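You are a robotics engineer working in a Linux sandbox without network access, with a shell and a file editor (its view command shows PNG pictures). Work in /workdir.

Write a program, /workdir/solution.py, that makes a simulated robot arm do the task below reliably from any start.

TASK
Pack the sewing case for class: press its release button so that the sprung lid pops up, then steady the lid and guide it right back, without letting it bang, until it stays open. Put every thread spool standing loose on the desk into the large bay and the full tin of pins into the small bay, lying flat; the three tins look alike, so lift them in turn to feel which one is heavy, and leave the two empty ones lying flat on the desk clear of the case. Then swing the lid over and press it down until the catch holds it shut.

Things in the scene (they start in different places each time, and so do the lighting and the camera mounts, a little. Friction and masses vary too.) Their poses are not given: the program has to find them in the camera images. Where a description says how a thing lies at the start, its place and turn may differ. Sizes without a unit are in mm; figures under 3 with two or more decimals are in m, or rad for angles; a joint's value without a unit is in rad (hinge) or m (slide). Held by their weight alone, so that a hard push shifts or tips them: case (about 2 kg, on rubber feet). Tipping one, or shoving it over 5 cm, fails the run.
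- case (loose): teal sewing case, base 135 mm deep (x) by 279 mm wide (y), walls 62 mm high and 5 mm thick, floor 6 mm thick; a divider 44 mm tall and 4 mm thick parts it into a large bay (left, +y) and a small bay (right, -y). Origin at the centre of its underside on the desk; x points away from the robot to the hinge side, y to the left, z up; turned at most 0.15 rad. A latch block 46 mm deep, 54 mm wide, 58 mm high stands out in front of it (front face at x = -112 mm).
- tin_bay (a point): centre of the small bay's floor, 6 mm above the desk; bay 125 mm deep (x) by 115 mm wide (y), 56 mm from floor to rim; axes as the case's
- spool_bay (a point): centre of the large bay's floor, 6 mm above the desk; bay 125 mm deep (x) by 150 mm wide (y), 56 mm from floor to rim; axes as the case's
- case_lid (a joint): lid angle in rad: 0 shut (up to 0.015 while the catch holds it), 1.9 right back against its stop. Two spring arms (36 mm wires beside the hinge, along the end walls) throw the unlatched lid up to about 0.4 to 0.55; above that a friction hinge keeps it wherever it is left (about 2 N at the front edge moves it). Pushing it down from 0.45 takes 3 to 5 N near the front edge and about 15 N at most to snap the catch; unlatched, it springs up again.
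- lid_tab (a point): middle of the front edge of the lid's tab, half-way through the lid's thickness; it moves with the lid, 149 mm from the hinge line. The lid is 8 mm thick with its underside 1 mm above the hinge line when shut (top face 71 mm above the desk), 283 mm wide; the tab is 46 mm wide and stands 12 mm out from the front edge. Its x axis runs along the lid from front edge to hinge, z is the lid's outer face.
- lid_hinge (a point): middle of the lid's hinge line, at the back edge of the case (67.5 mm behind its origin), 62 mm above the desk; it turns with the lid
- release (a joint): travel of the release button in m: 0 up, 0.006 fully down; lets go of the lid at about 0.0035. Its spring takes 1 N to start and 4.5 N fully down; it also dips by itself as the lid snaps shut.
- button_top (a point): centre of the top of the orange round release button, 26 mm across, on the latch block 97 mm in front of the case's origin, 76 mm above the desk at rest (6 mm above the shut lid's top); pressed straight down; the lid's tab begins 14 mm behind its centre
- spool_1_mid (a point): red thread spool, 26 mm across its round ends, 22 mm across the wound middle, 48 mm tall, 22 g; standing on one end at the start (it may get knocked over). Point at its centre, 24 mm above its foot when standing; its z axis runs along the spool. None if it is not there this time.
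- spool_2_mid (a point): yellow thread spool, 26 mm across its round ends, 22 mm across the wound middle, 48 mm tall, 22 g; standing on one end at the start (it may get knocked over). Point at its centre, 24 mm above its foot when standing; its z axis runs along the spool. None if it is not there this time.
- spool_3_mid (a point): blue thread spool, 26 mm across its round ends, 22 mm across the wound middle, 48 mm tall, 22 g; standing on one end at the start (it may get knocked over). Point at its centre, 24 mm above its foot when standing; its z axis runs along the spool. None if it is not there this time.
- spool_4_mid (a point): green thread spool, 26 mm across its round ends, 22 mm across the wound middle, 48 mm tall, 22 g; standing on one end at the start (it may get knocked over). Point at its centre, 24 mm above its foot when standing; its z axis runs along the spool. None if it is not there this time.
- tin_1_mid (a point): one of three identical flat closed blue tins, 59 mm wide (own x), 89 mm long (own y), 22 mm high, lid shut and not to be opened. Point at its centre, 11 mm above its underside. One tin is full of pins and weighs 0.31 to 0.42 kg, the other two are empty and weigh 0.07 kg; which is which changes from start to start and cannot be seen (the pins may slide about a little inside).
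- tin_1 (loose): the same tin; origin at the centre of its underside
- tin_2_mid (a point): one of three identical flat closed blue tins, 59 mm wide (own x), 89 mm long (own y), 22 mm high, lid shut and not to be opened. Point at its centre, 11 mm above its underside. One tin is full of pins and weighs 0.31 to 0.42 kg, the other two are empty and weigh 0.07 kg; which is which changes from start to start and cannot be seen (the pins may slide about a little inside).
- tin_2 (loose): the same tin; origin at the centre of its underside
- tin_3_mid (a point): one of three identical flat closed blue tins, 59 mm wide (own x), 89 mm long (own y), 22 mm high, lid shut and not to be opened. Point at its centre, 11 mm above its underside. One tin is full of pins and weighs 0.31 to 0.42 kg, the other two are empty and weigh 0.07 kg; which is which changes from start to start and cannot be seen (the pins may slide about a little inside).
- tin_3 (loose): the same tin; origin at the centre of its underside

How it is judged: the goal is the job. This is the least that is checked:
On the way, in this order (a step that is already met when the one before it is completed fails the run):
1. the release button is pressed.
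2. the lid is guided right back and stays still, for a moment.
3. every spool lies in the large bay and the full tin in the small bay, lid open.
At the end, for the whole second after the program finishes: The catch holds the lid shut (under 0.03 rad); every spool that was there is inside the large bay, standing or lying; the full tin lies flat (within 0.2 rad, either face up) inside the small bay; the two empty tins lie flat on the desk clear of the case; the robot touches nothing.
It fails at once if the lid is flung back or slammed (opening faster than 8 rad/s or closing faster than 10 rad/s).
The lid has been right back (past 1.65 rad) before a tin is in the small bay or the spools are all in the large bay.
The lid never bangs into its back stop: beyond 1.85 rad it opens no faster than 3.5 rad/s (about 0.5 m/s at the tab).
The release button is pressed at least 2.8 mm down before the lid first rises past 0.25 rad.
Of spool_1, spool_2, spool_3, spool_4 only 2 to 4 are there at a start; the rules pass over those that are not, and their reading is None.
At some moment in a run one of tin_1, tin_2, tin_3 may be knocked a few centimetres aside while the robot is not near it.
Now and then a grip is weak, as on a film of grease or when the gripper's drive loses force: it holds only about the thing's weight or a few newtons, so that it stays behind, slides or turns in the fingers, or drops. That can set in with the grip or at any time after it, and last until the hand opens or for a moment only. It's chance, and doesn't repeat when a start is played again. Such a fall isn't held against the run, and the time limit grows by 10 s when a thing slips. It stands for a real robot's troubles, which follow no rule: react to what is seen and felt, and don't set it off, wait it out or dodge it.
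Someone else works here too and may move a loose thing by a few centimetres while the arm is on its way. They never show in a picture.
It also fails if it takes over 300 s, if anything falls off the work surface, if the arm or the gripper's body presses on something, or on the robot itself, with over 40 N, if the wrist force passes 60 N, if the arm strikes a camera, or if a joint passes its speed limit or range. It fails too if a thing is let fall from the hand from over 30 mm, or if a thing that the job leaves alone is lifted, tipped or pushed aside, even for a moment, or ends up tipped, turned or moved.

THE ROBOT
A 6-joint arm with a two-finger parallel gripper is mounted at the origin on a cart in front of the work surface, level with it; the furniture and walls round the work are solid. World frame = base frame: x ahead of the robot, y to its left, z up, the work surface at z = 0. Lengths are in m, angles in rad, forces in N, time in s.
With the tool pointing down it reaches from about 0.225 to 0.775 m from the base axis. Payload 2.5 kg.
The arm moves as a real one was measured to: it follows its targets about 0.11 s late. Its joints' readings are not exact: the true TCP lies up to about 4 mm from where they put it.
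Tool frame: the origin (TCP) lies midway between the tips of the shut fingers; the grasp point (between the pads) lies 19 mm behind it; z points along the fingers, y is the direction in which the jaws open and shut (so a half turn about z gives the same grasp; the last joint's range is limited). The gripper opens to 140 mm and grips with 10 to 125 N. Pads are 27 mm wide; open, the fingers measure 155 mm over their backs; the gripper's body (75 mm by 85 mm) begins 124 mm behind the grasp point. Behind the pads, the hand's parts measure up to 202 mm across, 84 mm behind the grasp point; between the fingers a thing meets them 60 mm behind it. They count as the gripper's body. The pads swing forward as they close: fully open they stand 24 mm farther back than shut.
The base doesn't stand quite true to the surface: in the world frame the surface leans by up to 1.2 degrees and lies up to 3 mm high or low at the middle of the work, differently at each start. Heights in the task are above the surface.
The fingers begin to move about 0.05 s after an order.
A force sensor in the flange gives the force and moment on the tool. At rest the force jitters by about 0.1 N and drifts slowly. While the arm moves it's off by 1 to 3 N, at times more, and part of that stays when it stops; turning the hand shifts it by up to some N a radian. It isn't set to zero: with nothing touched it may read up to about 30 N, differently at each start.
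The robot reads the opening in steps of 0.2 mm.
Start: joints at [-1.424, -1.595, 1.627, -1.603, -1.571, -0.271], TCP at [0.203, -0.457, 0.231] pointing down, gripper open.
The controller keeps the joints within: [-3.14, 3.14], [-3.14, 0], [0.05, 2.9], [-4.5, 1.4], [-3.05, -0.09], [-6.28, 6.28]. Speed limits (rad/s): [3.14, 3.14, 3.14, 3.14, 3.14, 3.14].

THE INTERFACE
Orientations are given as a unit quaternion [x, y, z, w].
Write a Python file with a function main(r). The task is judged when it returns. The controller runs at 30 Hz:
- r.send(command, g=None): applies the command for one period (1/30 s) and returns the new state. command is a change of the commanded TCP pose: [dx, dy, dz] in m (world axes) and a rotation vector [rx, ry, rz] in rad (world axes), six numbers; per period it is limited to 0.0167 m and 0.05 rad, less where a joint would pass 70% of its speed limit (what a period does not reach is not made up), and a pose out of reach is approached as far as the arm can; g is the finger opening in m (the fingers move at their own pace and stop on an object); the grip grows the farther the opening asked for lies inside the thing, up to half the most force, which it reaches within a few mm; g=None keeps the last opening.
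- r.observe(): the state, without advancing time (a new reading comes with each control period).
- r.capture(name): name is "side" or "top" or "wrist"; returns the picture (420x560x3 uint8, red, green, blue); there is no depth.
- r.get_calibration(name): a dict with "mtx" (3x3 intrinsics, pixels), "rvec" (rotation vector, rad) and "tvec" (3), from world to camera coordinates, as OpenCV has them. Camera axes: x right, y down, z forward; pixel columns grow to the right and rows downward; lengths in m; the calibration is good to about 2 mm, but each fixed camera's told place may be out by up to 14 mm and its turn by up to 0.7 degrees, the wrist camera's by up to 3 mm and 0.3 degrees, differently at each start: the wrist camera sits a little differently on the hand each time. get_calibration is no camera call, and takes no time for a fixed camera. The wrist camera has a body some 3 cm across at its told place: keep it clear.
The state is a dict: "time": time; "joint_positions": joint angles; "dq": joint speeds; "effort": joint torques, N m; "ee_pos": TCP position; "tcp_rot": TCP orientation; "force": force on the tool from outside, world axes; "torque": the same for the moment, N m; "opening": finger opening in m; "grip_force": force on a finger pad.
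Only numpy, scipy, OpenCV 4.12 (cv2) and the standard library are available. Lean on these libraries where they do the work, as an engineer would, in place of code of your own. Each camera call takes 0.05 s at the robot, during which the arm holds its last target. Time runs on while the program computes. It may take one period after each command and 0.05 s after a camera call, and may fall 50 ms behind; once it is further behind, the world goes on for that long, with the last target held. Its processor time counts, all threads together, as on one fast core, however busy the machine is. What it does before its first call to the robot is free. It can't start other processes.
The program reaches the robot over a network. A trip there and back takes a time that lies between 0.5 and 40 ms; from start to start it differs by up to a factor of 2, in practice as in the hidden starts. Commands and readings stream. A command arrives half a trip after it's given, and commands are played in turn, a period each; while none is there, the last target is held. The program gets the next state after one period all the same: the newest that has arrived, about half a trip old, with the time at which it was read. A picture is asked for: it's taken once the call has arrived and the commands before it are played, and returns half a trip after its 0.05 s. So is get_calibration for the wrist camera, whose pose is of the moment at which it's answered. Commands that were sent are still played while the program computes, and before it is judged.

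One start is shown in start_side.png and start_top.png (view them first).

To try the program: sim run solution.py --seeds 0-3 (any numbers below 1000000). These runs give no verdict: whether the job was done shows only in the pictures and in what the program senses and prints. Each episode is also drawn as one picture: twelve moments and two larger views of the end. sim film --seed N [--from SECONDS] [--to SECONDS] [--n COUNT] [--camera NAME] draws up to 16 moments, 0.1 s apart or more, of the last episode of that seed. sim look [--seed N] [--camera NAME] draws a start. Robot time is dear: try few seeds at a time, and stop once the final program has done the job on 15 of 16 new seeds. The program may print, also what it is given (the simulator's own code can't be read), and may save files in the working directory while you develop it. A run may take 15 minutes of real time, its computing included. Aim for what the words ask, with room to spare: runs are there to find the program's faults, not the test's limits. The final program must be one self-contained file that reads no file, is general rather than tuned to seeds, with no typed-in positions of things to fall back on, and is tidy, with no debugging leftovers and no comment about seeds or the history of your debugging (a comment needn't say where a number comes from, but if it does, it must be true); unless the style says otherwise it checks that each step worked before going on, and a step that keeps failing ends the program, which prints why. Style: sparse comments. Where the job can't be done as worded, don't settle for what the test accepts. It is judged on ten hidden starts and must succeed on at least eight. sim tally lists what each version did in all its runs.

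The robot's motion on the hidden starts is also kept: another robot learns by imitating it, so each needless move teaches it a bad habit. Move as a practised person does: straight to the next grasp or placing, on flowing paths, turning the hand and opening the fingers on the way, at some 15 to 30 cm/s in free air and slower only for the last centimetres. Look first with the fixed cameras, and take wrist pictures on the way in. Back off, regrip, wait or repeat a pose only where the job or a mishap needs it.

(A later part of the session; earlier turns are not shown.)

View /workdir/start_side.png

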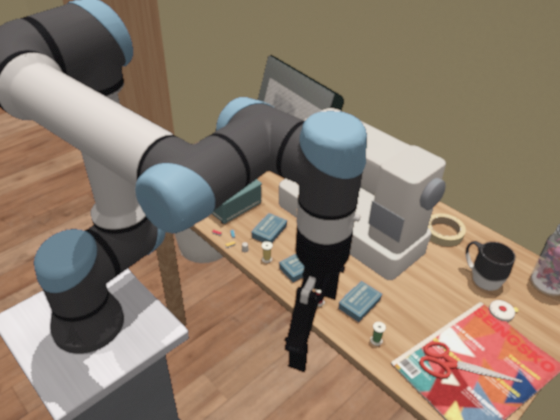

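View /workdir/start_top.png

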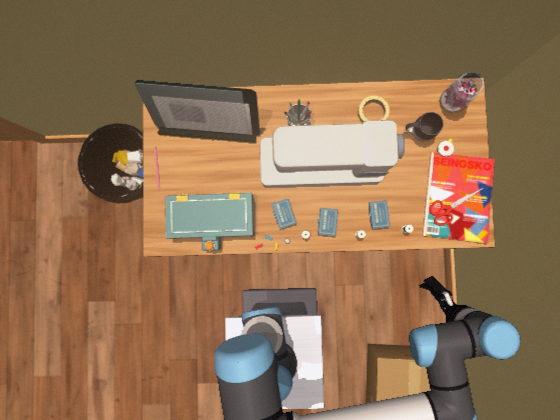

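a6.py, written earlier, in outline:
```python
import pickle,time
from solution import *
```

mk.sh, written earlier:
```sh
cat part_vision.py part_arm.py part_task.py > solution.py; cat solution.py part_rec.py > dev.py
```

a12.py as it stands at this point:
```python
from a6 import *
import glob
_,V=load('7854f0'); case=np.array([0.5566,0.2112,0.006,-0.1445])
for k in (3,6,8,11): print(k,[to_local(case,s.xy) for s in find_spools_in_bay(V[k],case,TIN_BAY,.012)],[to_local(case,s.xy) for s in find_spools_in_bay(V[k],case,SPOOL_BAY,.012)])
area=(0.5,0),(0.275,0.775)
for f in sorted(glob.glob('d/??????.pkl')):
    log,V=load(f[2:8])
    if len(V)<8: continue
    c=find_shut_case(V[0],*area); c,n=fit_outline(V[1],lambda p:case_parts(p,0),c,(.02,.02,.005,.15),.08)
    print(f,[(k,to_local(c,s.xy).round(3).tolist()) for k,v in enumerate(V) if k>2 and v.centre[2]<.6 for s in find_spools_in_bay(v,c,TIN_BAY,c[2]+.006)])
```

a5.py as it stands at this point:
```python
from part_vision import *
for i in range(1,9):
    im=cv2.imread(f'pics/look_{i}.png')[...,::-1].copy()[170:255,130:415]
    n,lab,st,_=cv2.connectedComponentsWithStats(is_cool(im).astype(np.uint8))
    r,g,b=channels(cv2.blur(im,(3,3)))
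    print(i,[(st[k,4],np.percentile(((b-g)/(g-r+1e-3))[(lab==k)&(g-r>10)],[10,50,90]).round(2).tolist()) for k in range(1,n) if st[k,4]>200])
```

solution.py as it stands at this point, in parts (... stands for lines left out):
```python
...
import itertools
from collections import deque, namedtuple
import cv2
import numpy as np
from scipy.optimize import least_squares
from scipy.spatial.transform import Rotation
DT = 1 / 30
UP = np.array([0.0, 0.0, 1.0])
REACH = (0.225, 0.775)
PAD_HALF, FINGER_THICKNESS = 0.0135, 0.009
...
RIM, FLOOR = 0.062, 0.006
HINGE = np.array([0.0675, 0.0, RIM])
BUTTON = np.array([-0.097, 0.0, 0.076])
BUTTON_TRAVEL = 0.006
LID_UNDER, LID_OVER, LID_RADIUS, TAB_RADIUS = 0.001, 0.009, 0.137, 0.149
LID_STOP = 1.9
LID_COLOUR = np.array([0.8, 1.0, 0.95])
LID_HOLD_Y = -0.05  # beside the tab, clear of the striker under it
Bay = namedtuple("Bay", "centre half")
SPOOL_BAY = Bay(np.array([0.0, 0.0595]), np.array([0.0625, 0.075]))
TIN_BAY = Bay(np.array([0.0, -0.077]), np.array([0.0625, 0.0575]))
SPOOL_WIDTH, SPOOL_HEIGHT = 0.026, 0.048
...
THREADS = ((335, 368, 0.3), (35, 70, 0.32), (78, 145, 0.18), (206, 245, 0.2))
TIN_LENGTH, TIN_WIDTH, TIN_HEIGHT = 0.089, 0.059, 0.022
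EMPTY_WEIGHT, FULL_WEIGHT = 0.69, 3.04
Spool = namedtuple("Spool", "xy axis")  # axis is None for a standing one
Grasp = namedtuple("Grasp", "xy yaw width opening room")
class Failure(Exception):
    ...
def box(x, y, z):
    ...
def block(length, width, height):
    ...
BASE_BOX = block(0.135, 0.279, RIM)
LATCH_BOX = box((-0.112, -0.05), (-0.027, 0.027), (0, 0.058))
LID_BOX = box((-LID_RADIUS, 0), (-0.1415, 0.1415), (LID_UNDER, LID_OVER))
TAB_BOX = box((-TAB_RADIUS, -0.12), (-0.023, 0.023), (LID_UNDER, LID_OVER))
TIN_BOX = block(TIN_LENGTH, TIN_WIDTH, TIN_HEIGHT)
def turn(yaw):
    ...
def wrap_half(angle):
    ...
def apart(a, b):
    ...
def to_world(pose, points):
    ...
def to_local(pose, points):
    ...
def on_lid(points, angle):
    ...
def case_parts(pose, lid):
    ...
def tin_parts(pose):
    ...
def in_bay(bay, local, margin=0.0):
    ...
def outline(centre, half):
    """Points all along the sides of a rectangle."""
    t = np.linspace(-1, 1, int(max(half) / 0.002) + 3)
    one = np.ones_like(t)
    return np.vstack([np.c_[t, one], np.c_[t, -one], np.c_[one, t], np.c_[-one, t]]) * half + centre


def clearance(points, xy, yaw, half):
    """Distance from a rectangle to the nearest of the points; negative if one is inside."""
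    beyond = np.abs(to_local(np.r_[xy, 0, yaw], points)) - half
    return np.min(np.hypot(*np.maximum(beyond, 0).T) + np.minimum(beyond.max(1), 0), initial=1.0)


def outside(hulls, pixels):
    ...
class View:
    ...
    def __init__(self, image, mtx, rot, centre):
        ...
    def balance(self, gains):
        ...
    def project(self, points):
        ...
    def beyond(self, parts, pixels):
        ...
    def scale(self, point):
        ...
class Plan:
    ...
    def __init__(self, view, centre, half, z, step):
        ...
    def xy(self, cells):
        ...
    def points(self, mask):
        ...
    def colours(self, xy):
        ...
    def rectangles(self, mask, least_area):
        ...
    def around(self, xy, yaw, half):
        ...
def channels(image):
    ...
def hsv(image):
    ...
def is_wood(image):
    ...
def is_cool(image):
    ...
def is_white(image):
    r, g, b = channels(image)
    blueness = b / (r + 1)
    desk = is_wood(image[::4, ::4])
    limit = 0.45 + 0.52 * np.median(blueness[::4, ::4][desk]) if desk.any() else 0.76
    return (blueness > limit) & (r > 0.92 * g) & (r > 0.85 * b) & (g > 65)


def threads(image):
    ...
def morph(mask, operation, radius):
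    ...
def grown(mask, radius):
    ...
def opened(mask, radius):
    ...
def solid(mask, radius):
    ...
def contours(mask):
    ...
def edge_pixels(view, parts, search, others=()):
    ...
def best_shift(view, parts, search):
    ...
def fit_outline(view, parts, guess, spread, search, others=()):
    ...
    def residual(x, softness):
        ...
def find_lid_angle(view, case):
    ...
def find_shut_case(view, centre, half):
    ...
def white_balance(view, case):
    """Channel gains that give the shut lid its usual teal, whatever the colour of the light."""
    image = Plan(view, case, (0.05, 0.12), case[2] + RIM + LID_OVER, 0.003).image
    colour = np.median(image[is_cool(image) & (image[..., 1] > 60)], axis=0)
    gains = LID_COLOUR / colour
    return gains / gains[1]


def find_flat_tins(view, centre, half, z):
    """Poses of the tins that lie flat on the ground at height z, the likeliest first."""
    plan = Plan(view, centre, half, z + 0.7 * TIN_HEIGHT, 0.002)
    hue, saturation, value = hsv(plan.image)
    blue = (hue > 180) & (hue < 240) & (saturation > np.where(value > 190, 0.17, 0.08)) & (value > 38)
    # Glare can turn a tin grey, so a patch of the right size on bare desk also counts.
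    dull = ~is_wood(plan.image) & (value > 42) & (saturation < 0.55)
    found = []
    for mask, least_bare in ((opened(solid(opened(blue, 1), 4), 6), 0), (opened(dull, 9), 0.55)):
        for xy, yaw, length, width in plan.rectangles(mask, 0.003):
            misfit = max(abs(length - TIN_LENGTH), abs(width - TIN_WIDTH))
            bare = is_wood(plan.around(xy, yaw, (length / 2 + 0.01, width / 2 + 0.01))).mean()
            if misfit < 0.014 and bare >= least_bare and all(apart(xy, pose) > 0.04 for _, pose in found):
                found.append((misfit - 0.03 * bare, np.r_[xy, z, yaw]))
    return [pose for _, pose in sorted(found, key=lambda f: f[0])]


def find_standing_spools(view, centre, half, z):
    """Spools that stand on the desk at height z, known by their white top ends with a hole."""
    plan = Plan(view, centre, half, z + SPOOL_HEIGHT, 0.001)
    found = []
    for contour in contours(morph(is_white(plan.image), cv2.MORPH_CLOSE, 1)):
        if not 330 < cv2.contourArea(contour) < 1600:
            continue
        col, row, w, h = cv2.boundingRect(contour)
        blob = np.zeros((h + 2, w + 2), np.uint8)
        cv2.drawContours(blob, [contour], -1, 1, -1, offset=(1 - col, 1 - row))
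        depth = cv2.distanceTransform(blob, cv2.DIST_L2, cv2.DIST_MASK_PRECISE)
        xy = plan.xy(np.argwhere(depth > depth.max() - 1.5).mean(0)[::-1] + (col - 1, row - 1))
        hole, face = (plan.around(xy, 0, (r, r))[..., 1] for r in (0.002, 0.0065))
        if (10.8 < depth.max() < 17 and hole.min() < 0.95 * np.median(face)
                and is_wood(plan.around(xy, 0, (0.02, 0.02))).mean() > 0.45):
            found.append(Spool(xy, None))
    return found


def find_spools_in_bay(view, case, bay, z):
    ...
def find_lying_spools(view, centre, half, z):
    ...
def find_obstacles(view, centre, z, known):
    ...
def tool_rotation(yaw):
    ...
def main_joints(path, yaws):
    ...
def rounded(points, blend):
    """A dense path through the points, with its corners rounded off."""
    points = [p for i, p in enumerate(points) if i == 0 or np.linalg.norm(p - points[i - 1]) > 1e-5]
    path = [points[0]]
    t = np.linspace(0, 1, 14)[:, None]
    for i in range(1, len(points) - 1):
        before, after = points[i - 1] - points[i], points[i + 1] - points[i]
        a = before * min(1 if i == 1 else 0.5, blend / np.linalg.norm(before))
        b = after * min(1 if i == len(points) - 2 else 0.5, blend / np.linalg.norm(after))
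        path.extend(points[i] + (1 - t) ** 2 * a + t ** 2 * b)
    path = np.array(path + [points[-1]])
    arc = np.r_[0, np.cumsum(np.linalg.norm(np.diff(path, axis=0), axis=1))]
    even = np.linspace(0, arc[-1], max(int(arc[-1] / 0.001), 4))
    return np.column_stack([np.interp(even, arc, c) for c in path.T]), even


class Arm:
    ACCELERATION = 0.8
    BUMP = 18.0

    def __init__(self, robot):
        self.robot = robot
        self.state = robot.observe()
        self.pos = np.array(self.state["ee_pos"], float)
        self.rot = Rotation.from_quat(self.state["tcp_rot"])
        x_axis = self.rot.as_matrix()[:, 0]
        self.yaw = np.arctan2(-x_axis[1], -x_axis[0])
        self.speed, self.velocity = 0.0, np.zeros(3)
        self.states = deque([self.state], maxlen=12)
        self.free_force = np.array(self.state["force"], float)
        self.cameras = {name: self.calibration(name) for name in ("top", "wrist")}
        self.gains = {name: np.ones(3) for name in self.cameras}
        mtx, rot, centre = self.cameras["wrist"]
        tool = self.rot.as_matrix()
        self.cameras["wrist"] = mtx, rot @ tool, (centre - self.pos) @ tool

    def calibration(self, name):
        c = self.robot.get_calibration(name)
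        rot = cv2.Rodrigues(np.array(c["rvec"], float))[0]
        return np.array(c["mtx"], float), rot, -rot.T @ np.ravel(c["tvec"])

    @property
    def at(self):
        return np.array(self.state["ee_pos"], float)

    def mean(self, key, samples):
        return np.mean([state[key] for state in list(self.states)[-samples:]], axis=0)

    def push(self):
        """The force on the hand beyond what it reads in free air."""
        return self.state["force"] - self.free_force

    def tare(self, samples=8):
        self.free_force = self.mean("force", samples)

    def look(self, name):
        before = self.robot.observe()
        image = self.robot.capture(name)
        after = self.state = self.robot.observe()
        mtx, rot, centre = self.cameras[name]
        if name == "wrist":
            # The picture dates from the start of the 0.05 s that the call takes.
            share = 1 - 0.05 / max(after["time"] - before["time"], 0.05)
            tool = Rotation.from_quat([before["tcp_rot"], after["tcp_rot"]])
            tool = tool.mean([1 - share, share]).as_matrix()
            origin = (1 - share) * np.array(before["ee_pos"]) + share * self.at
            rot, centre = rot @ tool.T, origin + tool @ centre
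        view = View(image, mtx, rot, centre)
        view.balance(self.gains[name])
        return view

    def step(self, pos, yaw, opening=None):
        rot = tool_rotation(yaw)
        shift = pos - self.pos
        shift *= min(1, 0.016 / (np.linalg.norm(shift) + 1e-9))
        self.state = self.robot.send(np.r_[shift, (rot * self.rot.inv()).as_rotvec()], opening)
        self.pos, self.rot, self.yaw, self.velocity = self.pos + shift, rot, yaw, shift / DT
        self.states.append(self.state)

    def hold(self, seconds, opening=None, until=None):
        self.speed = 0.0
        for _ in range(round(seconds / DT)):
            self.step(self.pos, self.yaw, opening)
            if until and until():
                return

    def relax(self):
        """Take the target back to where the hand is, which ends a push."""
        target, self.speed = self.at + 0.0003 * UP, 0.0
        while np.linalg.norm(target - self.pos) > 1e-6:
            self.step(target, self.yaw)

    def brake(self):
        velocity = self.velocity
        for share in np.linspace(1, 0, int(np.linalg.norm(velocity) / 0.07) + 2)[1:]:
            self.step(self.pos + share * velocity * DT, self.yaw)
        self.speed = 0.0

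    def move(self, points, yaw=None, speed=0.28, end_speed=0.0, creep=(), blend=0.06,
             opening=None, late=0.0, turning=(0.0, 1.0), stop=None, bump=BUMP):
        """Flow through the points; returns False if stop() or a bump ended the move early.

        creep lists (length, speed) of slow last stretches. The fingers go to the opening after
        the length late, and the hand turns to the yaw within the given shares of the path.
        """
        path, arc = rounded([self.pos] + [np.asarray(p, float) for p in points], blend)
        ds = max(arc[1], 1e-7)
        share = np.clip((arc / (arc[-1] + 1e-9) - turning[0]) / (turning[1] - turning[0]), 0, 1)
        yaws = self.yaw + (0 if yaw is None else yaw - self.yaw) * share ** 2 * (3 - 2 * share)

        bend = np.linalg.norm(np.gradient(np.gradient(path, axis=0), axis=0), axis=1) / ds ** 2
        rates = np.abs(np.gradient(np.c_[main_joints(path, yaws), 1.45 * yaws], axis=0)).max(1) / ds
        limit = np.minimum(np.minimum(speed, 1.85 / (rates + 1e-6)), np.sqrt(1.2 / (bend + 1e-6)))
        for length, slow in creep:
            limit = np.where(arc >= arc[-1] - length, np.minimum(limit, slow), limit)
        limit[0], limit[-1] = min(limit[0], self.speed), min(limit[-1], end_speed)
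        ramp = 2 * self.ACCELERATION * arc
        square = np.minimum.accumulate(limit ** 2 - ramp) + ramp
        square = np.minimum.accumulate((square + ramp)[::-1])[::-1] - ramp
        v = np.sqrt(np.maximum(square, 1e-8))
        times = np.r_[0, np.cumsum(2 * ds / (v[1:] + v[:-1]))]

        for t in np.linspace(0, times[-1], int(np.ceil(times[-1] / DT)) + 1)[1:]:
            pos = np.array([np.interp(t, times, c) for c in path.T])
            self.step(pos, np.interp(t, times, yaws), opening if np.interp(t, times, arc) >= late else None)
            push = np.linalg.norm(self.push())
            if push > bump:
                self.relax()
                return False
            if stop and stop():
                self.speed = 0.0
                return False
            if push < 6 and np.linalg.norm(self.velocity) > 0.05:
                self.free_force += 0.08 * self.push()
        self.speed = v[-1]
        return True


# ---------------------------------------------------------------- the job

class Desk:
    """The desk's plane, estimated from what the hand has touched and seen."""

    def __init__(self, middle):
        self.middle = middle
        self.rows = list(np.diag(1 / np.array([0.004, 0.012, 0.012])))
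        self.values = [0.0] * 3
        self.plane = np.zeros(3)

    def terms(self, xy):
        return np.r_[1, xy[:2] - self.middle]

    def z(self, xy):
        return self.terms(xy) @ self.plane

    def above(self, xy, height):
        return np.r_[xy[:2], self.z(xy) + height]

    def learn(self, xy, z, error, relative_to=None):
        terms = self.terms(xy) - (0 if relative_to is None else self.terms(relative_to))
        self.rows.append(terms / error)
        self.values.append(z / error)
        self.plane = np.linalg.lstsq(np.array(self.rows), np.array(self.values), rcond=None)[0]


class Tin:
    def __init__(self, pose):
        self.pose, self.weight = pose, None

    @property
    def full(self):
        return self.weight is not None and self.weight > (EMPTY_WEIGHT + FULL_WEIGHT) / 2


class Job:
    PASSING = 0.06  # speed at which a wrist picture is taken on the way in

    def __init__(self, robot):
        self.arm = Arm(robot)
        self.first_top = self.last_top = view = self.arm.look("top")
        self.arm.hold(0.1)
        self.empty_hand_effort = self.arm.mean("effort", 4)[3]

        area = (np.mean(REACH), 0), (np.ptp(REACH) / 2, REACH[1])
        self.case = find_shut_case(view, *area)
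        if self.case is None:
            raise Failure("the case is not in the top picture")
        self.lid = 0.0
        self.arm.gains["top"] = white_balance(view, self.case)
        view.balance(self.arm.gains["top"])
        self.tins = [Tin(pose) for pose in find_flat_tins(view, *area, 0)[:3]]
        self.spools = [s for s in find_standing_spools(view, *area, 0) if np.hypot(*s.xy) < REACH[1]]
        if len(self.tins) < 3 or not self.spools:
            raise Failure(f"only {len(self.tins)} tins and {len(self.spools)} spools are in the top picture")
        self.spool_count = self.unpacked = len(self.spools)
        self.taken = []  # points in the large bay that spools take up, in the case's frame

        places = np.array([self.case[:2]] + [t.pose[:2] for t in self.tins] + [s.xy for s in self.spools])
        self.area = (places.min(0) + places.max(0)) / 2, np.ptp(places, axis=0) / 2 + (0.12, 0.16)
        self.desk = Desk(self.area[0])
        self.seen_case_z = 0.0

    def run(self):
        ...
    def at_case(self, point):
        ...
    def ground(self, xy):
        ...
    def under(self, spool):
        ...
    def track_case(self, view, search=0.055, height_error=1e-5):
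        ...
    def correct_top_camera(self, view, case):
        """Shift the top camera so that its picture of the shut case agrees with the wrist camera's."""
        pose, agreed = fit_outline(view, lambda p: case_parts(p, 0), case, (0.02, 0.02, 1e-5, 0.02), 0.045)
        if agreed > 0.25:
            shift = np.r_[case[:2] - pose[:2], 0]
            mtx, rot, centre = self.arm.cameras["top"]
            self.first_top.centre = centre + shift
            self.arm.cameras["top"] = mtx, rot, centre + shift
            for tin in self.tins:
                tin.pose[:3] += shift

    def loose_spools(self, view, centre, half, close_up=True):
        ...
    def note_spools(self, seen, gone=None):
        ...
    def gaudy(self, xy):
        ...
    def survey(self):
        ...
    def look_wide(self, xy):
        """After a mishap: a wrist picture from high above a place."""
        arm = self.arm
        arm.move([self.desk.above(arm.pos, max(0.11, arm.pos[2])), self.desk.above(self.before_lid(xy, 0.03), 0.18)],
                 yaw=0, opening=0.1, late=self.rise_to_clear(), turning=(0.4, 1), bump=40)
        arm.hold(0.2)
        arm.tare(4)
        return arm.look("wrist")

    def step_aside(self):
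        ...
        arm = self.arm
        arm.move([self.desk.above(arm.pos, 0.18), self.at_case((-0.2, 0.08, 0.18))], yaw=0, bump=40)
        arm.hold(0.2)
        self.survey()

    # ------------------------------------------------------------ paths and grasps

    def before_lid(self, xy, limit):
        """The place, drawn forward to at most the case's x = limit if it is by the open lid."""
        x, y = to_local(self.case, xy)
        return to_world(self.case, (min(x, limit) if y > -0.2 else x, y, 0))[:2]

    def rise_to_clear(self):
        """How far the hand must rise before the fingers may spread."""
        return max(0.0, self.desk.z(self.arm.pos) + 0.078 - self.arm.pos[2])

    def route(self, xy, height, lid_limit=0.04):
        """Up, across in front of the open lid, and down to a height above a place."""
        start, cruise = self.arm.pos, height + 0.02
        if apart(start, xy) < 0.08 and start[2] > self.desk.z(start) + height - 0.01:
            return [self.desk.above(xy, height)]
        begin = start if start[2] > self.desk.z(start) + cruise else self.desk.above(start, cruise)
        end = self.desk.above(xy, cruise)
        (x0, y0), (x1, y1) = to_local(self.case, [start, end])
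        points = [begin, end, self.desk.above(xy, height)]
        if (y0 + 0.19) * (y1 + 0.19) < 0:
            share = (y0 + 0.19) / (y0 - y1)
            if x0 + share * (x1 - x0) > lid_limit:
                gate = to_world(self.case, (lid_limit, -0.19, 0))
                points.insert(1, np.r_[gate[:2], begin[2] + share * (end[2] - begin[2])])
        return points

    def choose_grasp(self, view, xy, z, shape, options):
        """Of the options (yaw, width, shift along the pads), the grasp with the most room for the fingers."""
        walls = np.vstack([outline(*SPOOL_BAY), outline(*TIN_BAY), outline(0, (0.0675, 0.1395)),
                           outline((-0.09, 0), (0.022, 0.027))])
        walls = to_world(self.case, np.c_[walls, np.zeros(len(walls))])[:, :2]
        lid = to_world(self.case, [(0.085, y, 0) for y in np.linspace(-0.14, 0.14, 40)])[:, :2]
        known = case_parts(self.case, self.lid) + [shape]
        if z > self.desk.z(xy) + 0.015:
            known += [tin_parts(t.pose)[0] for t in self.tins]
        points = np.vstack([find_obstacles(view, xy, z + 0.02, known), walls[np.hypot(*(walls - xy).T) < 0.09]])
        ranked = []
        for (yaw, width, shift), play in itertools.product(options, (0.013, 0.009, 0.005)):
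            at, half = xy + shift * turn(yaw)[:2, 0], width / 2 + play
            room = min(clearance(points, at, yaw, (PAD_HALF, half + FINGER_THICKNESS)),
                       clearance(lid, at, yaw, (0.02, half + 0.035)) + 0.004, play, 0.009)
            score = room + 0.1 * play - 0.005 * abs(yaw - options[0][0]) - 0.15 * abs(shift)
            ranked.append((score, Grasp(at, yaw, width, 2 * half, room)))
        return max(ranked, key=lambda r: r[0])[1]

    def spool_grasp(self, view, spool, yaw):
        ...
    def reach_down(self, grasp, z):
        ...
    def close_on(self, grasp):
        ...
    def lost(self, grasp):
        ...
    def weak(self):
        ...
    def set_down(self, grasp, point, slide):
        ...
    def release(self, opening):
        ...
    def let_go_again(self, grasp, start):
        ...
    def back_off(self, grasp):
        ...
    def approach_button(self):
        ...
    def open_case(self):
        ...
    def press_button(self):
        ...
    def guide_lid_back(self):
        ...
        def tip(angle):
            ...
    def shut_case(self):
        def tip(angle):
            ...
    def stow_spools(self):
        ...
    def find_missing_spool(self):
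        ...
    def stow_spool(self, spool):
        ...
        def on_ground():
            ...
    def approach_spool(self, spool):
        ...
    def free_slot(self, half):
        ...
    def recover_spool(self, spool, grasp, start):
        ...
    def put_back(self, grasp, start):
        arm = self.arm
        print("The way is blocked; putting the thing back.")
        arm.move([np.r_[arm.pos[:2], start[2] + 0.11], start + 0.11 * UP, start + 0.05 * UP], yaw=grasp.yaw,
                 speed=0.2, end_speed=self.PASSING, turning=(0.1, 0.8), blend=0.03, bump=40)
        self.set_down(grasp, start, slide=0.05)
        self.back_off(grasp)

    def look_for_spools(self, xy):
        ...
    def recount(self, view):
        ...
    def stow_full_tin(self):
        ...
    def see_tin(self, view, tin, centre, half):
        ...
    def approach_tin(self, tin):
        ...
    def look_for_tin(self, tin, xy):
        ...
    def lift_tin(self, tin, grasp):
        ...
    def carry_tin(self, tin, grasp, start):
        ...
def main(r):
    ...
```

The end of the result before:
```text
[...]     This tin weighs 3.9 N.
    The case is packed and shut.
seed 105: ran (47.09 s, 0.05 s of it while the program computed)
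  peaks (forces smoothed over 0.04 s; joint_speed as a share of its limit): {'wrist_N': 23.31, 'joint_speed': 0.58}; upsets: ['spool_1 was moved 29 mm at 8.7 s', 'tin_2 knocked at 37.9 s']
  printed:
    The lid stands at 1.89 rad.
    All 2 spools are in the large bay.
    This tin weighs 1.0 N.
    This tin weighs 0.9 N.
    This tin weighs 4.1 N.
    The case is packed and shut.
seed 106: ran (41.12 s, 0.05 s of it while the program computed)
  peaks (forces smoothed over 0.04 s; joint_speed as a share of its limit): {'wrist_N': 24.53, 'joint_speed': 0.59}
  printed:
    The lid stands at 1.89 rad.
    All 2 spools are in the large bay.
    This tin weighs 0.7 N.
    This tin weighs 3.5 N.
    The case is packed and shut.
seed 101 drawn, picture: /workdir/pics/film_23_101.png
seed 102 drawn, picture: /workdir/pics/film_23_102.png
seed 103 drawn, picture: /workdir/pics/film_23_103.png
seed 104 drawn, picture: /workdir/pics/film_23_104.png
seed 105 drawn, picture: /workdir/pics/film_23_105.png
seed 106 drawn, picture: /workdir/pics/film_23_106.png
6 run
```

```bash
cd /workdir; sim film --seed 101 --from 6.6 --to 7.9 --n 6 --camera top; sim film --seed 101 --from 6.6 --to 7.9 --n 6 --camera side; ls -t pics | head -2
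```

View /workdir/pics/film_23_101.png

```text
picture: /workdir/pics/part_0_101.png
picture: /workdir/pics/part_1_101.png
part_1_101.png
part_0_101.png
```

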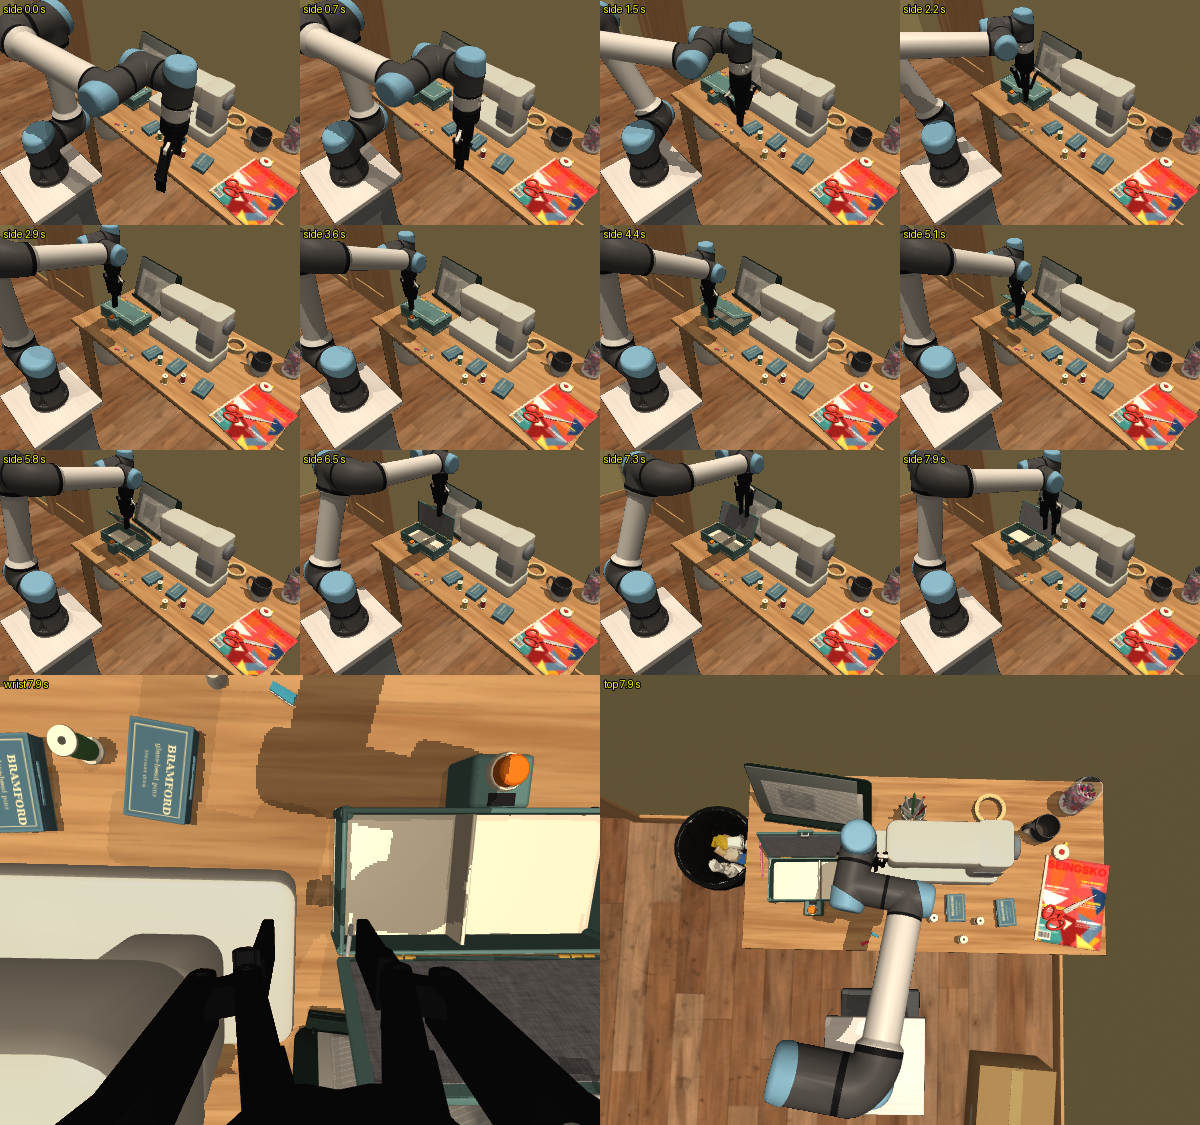

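```bash
cd /workdir; python3 - <<'E'
def rep(a,b,n=1):
    global s
    assert s.count(a)>=1,a
    s=s.replace(a,b)
s=open('part_vision.py').read()
rep('''def find_flat_tins''','''def find_machine(view, centre, half):
    """The front left corner of the sewing machine's base, the largest white thing on the desk."""
    plan = Plan(view, centre, half, 0.05, 0.004)
    patch = max(contours(opened(is_white(plan.image), 5)), key=cv2.contourArea, default=None)
    if patch is None:
        raise Failure("the sewing machine is not in the top picture")
    points = plan.xy(patch[:, 0])
    return np.array([points[:, 0].min(), points[:, 1].max()])


def find_flat_tins''')
rep('''def clearance(''','''def round_corner(points, frame, corner):
    """The path, led through a corner wherever it would cross the corner's y at a greater x."""
    path = [points[0]]
    for a, b in zip(points, points[1:]):
        (x0, y0), (x1, y1) = to_local(frame, [a, b]) - corner
        if y0 * y1 < 0 and x0 + y0 / (y0 - y1) * (x1 - x0) > 0:
            via = to_world(frame, (*corner, 0))
            via[2] = a[2] + (b[2] - a[2]) * apart(a, via) / (apart(a, via) + apart(via, b))
            path.append(via)
        path.append(b)
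    return path


def clearance(''')
open('part_vision.py','w').write(s)
s=open('part_task.py').read()
rep('''        self.tins = [Tin(''','''        self.machine = find_machine(view, *area)
        self.tins = [Tin(''')
rep('''            for tin in self.tins:
                tin.pose[:3] += shift
''','''            self.machine += shift[:2]
            for tin in self.tins:
                tin.pose[:3] += shift
''')
rep('''    PASSING = 0.06  # speed at which a wrist picture is taken on the way in
''','''    PASSING = 0.06  # speed at which a wrist picture is taken on the way in
    MACHINE_MARGIN = np.array([-0.05, 0.06])
    LID_END = -0.19  # the case's y beyond which the hand is past the open lid
''')
a=s.index("    def before_lid"); b=s.index("    def rise_to_clear")
s=s[:a]+'''    def in_the_open(self, xy):
        """The place, drawn forward if it is too near the open lid or the sewing machine."""
        x, y = to_local(self.case, xy)
        x, y, _ = to_world(self.case, (min(x, 0.03) if y > self.LID_END else x, y, 0))
        corner = self.machine + self.MACHINE_MARGIN
        return np.array([min(x, corner[0]) if y < corner[1] + 0.015 else x, y])

'''+s[b:]
a=s.index("        end = self.desk.above(xy, cruise)"); b=s.index("    def choose_grasp")
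s=s[:a]+'''        points = round_corner([begin, self.desk.above(xy, cruise)], np.zeros(4), self.machine + self.MACHINE_MARGIN)
        return round_corner(points, self.case, (lid_limit, self.LID_END)) + [self.desk.above(xy, height)]

'''+s[b:]
rep("across in front of the open lid, and down","across in front of the open lid and the sewing machine, and down")
rep('''        arm.move([self.desk.above(arm.pos, max(0.11, arm.pos[2])), self.desk.above(self.before_lid(xy, 0.03), 0.18)],
                 yaw=0, opening=0.1, late=self.rise_to_clear(), turning=(0.4, 1), bump=40)''','''        points = [self.desk.above(arm.pos, max(0.11, arm.pos[2])), self.desk.above(self.in_the_open(xy), 0.18)]
        arm.move(round_corner(points, np.zeros(4), self.machine + self.MACHINE_MARGIN),
                 yaw=0, opening=0.085, late=self.rise_to_clear(), turning=(0.4, 1), bump=35)''')
rep('''        lid = to_world(self.case, [(0.085, y, 0) for y in np.linspace(-0.14, 0.14, 40)])[:, :2]
''','''        lid = to_world(self.case, [(0.085, y, 0) for y in np.linspace(-0.14, 0.14, 40)])[:, :2]
        tall = np.vstack([lid, outline(self.machine + (0.1, -0.25), (0.09, 0.23))])
''')
rep("clearance(lid, at","clearance(tall, at")
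rep('''        arm.move([np.r_[arm.pos[:2], start[2] + 0.11], start + 0.11 * UP, start + 0.05 * UP], yaw=grasp.yaw,
                 speed=0.2, end_speed=self.PASSING, turning=(0.1, 0.8), blend=0.03, bump=40)
        self.set_down(grasp, start, slide=0.05)''','''        arm.move(self.route(start, 0.12, lid_limit=0.012), yaw=grasp.yaw, speed=0.2, end_speed=self.PASSING,
                 turning=(0.1, 0.8), blend=0.03, bump=35)
        self.set_down(grasp, start, slide=0.05)''')
open('part_task.py','w').write(s)
E
sh mk.sh; awk 'length>120' solution.py; cat > a13.py <<'E'
from a6 import *
import glob
area=(0.5,0),(0.275,0.775)
for f in sorted(glob.glob('d/??????.pkl')):
    log,V=load(f[2:8]); v=V[0]; c=find_shut_case(v,*area); v.balance(white_balance(v,c)); print(find_machine(v,*area),end=' ')
_,A=load('203592'); print()
for i in [*range(1,9),*range(11,27)]:
    v=View(cv2.imread(f'pics/look_{i}.png')[...,::-1].copy(),A[0].mtx,A[0].rot,A[0].centre)
    c=find_shut_case(v,*area); v.balance(white_balance(v,c)); print(find_machine(v,*area),len(find_flat_tins(v,*area,0)),len(find_standing_spools(v,*area,0)),end=' ')
# upper body of the machine, from wrist pictures
_,V=load('d73697'); v=V[14]
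im=cv2.resize(v.image[...,::-1],None,fx=2,fy=2)
for z,col in ((.05,(0,0,255)),(.2,(255,0,0))):
  for x in (.58,.6,.62,.64):
    for y in (.06,.04,.02,0,-.02,-.04): cv2.circle(im,np.int32(2*v.project(np.array([x,y,z]))),2,col,-1)
cv2.imwrite('m.png',im)
E
python3 a13.py
```

```text
[0.581 0.025] [0.577 0.013] [0.593 0.029] [0.589 0.029] [0.565 0.029] [0.573 0.009] [0.593 0.029] [0.581 0.025] [ 0.693 -0.043] [0.593 0.033] [0.561 0.033] [0.577 0.013] [0.581 0.025] [0.573 0.021] 
[0.561 0.013] 3 2 [0.597 0.037] 3 3 [0.589 0.029] 3 3 [0.585 0.021] 3 2 [0.561 0.041] 3 4 [0.577 0.029] 3 3 [0.577 0.029] 3 4 [0.593 0.049] 3 3 [ 0.653 -0.019] 3 3 [0.573 0.009] 3 4 [0.585 0.049] 3 3 [0.549 0.021] 3 3 [0.569 0.029] 3 4 [0.593 0.021] 3 3 [0.565 0.029] 3 2 [0.577 0.021] 5 2 [0.581 0.017] 3 4 [0.593 0.025] 3 4 [0.573 0.013] 3 2 [0.577 0.033] 3 3 [0.581 0.041] 3 3 [0.549 0.037] 3 3 [0.553 0.021] 3 4 [0.577 0.041] 3 4
```

```bash
cd /workdir; sed -i 's/(r > 0.92 \* g) \& (r > 0.85 \* b)/(r > 0.87 * g) \& (r > 0.78 * b)/; s/opened(is_white(plan.image), 5)/opened(is_white(plan.image), 10)/' part_vision.py; sh mk.sh; python3 a13.py; cat > a14.py <<'E'
from a6 import *
import glob,solution
old=open('solution.py').read().replace("(r > 0.87 * g) & (r > 0.78 * b)","(r > 0.92 * g) & (r > 0.85 * b)"); O={}; exec(old,O)
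for f in sorted(glob.glob('d/??????.pkl')):
    log,V=load(f[2:8])
    for k,v in enumerate(V):
        c,h=(v.centre[:2]+(.07,0),.09) if v.centre[2]<.6 else ((.48,-.1),(.2,.5))
        a,b=find_standing_spools(v,c,h,0),O['find_standing_spools'](v,c,h,0)
        if len(a)!=len(b) or any(apart(p.xy,q.xy)>.0015 for p,q in zip(a,b)): print(f,k,[s.xy for s in a],[s.xy for s in b])
E
echo; python3 a14.py
```

View /workdir/m.png

```text
[0.581 0.025] [0.577 0.013] [0.593 0.029] [0.589 0.029] [0.565 0.029] [0.573 0.009] [0.593 0.029] [0.581 0.025] [0.577 0.017] [0.593 0.033] [0.561 0.033] [0.577 0.013] [0.581 0.025] [0.577 0.021] 
[0.561 0.013] 3 2 [0.597 0.037] 3 3 [0.589 0.029] 3 3 [0.585 0.021] 3 2 [0.561 0.041] 3 4 [0.577 0.029] 3 3 [0.577 0.029] 3 4 [0.593 0.049] 3 3 [0.573 0.037] 3 3 [0.577 0.009] 3 4 [0.585 0.049] 3 3 [0.553 0.021] 3 3 [0.569 0.029] 3 4 [0.593 0.021] 3 3 [0.565 0.029] 3 2 [0.577 0.021] 5 2 [0.581 0.017] 3 4 [0.593 0.025] 3 4 [0.573 0.013] 3 2 [0.577 0.033] 3 3 [0.581 0.041] 3 3 [0.553 0.033] 3 3 [0.553 0.021] 3 4 [0.577 0.041] 3 4 
d/4a8e00.pkl 11 [array([0.3905, 0.2886])] []
```

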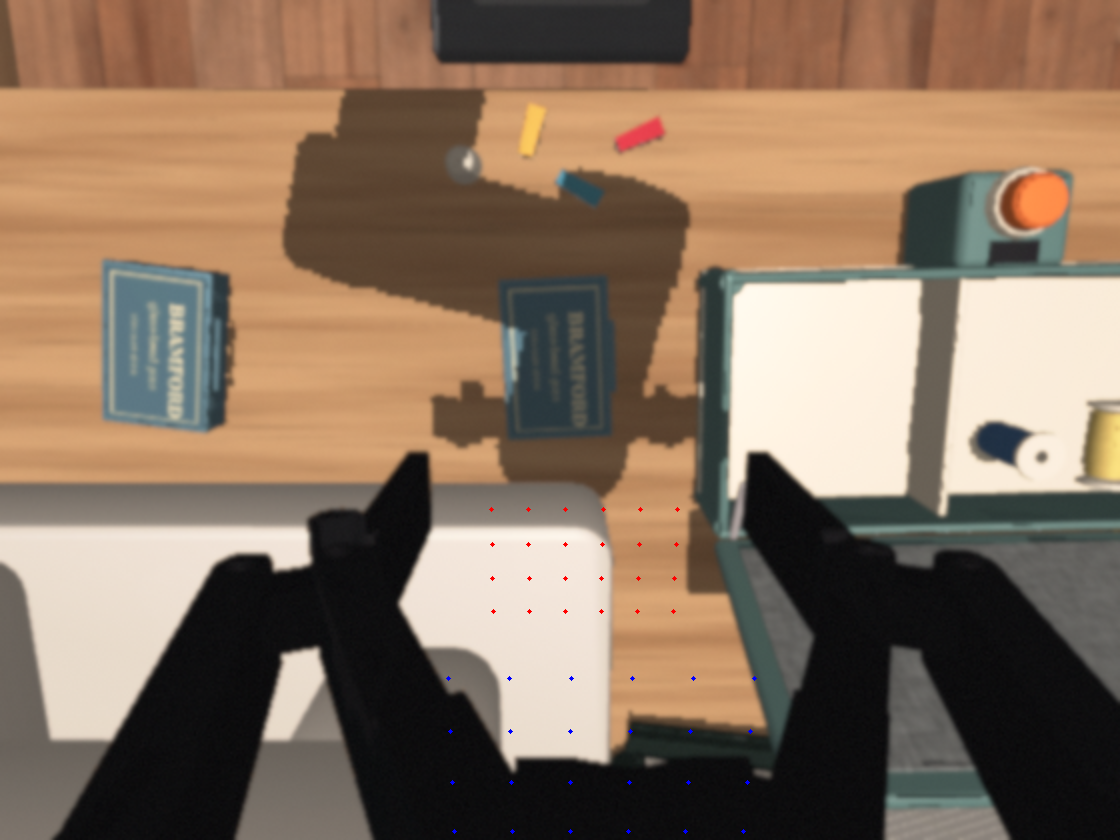

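```bash
cd /workdir; python3 - <<'E'
def rep(a,b,n=1):
    global s
    assert s.count(a)>=1,a
    s=s.replace(a,b)
s=open('part_vision.py').read()
rep('''    found = []
    for contour in contours(morph(is_white(plan.image), cv2.MORPH_CLOSE, 1)):''','''    white = morph(is_white(plan.image), cv2.MORPH_CLOSE, 1)
    found = []
    for contour in contours(white):''')
rep('''        if (10.8 < depth.max() < 17 and hole.min() < 0.95 * np.median(face)
''','''        filled = white[row:row + h, col:col + w].sum() / blob.sum()
        if (10.8 < depth.max() < 17 and filled > 0.65 and hole.min() < 0.95 * np.median(face)
''')
open('part_vision.py','w').write(s)
s=open('a14.py').read()
rep('''"(r > 0.92 * g) & (r > 0.85 * b)");''','''"(r > 0.92 * g) & (r > 0.85 * b)").replace("filled > 0.65","True");''')
open('a14.py','w').write(s)
E
sh mk.sh; python3 a14.py; python3 a13.py | tail -1 | grep -o '\] [0-9] [0-9]' | tr -d ']\n'; echo; sim run solution.py --seeds 101,201-205
```

```text
d/4a8e00.pkl 11 [array([0.3905, 0.2886])] []
 3 2 3 3 3 3 3 2 3 4 3 3 3 4 3 3 3 3 3 4 3 3 3 3 3 4 3 3 3 2 5 2 3 4 3 4 3 2 3 3 3 3 3 3 3 4 3 4
seed 101: ran (45.5 s)
  peaks (forces smoothed over 0.04 s; joint_speed as a share of its limit): {'wrist_N': 30.47, 'joint_speed': 0.58}; upsets: ['tin_1 knocked at 32.5 s']
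  printed:
    The lid stands at 1.89 rad.
    All 3 spools are in the large bay.
    This tin weighs 3.1 N.
    The case is packed and shut.
seed 201: ran (41.14 s, 0.05 s of it while the program computed)
  peaks (forces smoothed over 0.04 s; joint_speed as a share of its limit): {'wrist_N': 24.11, 'joint_speed': 0.58}; upsets: ['tin_2 knocked at 11.5 s']
  printed:
    The lid stands at 1.89 rad.
    All 3 spools are in the large bay.
    This tin weighs 0.5 N.
    Stopped: a tin is not to be seen lying flat where it went
seed 202: ran (47.3 s, 0.06 s of it while the program computed)
  peaks (forces smoothed over 0.04 s; joint_speed as a share of its limit): {'wrist_N': 24.9, 'joint_speed': 0.58}; upsets: ['tin_1 knocked at 36.0 s']
  printed:
    The lid stands at 1.89 rad.
    The grip is weak; gripping again.
    All 2 spools are in the large bay.
    This tin weighs 0.9 N.
    This tin weighs 1.1 N.
    This tin weighs 3.7 N.
    The case is packed and shut.
seed 203: ran (61.33 s, 0.07 s of it while the program computed)
  peaks (forces smoothed over 0.04 s; joint_speed as a share of its limit): {'wrist_N': 24.01, 'joint_speed': 0.58}; upsets: ['spool_1 was moved 23 mm at 8.8 s', 'tin_3 knocked at 15.7 s']
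  printed:
    The lid stands at 1.89 rad.
    The spool is not where it was seen.
    The spool is not where it was seen.
    The spool is not where it was seen.
    Stopped: a spool is lost: it is neither on the desk nor in the case
seed 204: ran (59.81 s, 0.06 s of it while the program computed)
  peaks (forces smoothed over 0.04 s; joint_speed as a share of its limit): {'wrist_N': 19.48, 'joint_speed': 0.58}; upsets: ['tin_1 knocked at 25.5 s']
  printed:
    The lid stands at 1.89 rad.
    All 4 spools are in the large bay.
    This tin weighs 0.7 N.
    This tin weighs 4.1 N.
    The case is packed and shut.
seed 205: ran (47.88 s, 0.06 s of it while the program computed)
  peaks (forces smoothed over 0.04 s; joint_speed as a share of its limit): {'wrist_N': 18.6, 'joint_speed': 0.58}; upsets: ['case was moved 21 mm at 2.7 s', 'tin_1 knocked at 14.4 s']
  printed:
    The lid stands at 1.89 rad.
    All 2 spools are in the large bay.
    This tin weighs 0.6 N.
    This tin weighs 0.9 N.
    This tin weighs 4.0 N.
    The case is packed and shut.
seed 101 drawn, picture: /workdir/pics/film_29_101.png
seed 201 drawn, picture: /workdir/pics/film_29_201.png
seed 202 drawn, picture: /workdir/pics/film_29_202.png
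seed 203 drawn, picture: /workdir/pics/film_29_203.png
seed 204 drawn, picture: /workdir/pics/film_29_204.png
seed 205 drawn, picture: /workdir/pics/film_29_205.png
6 run
```

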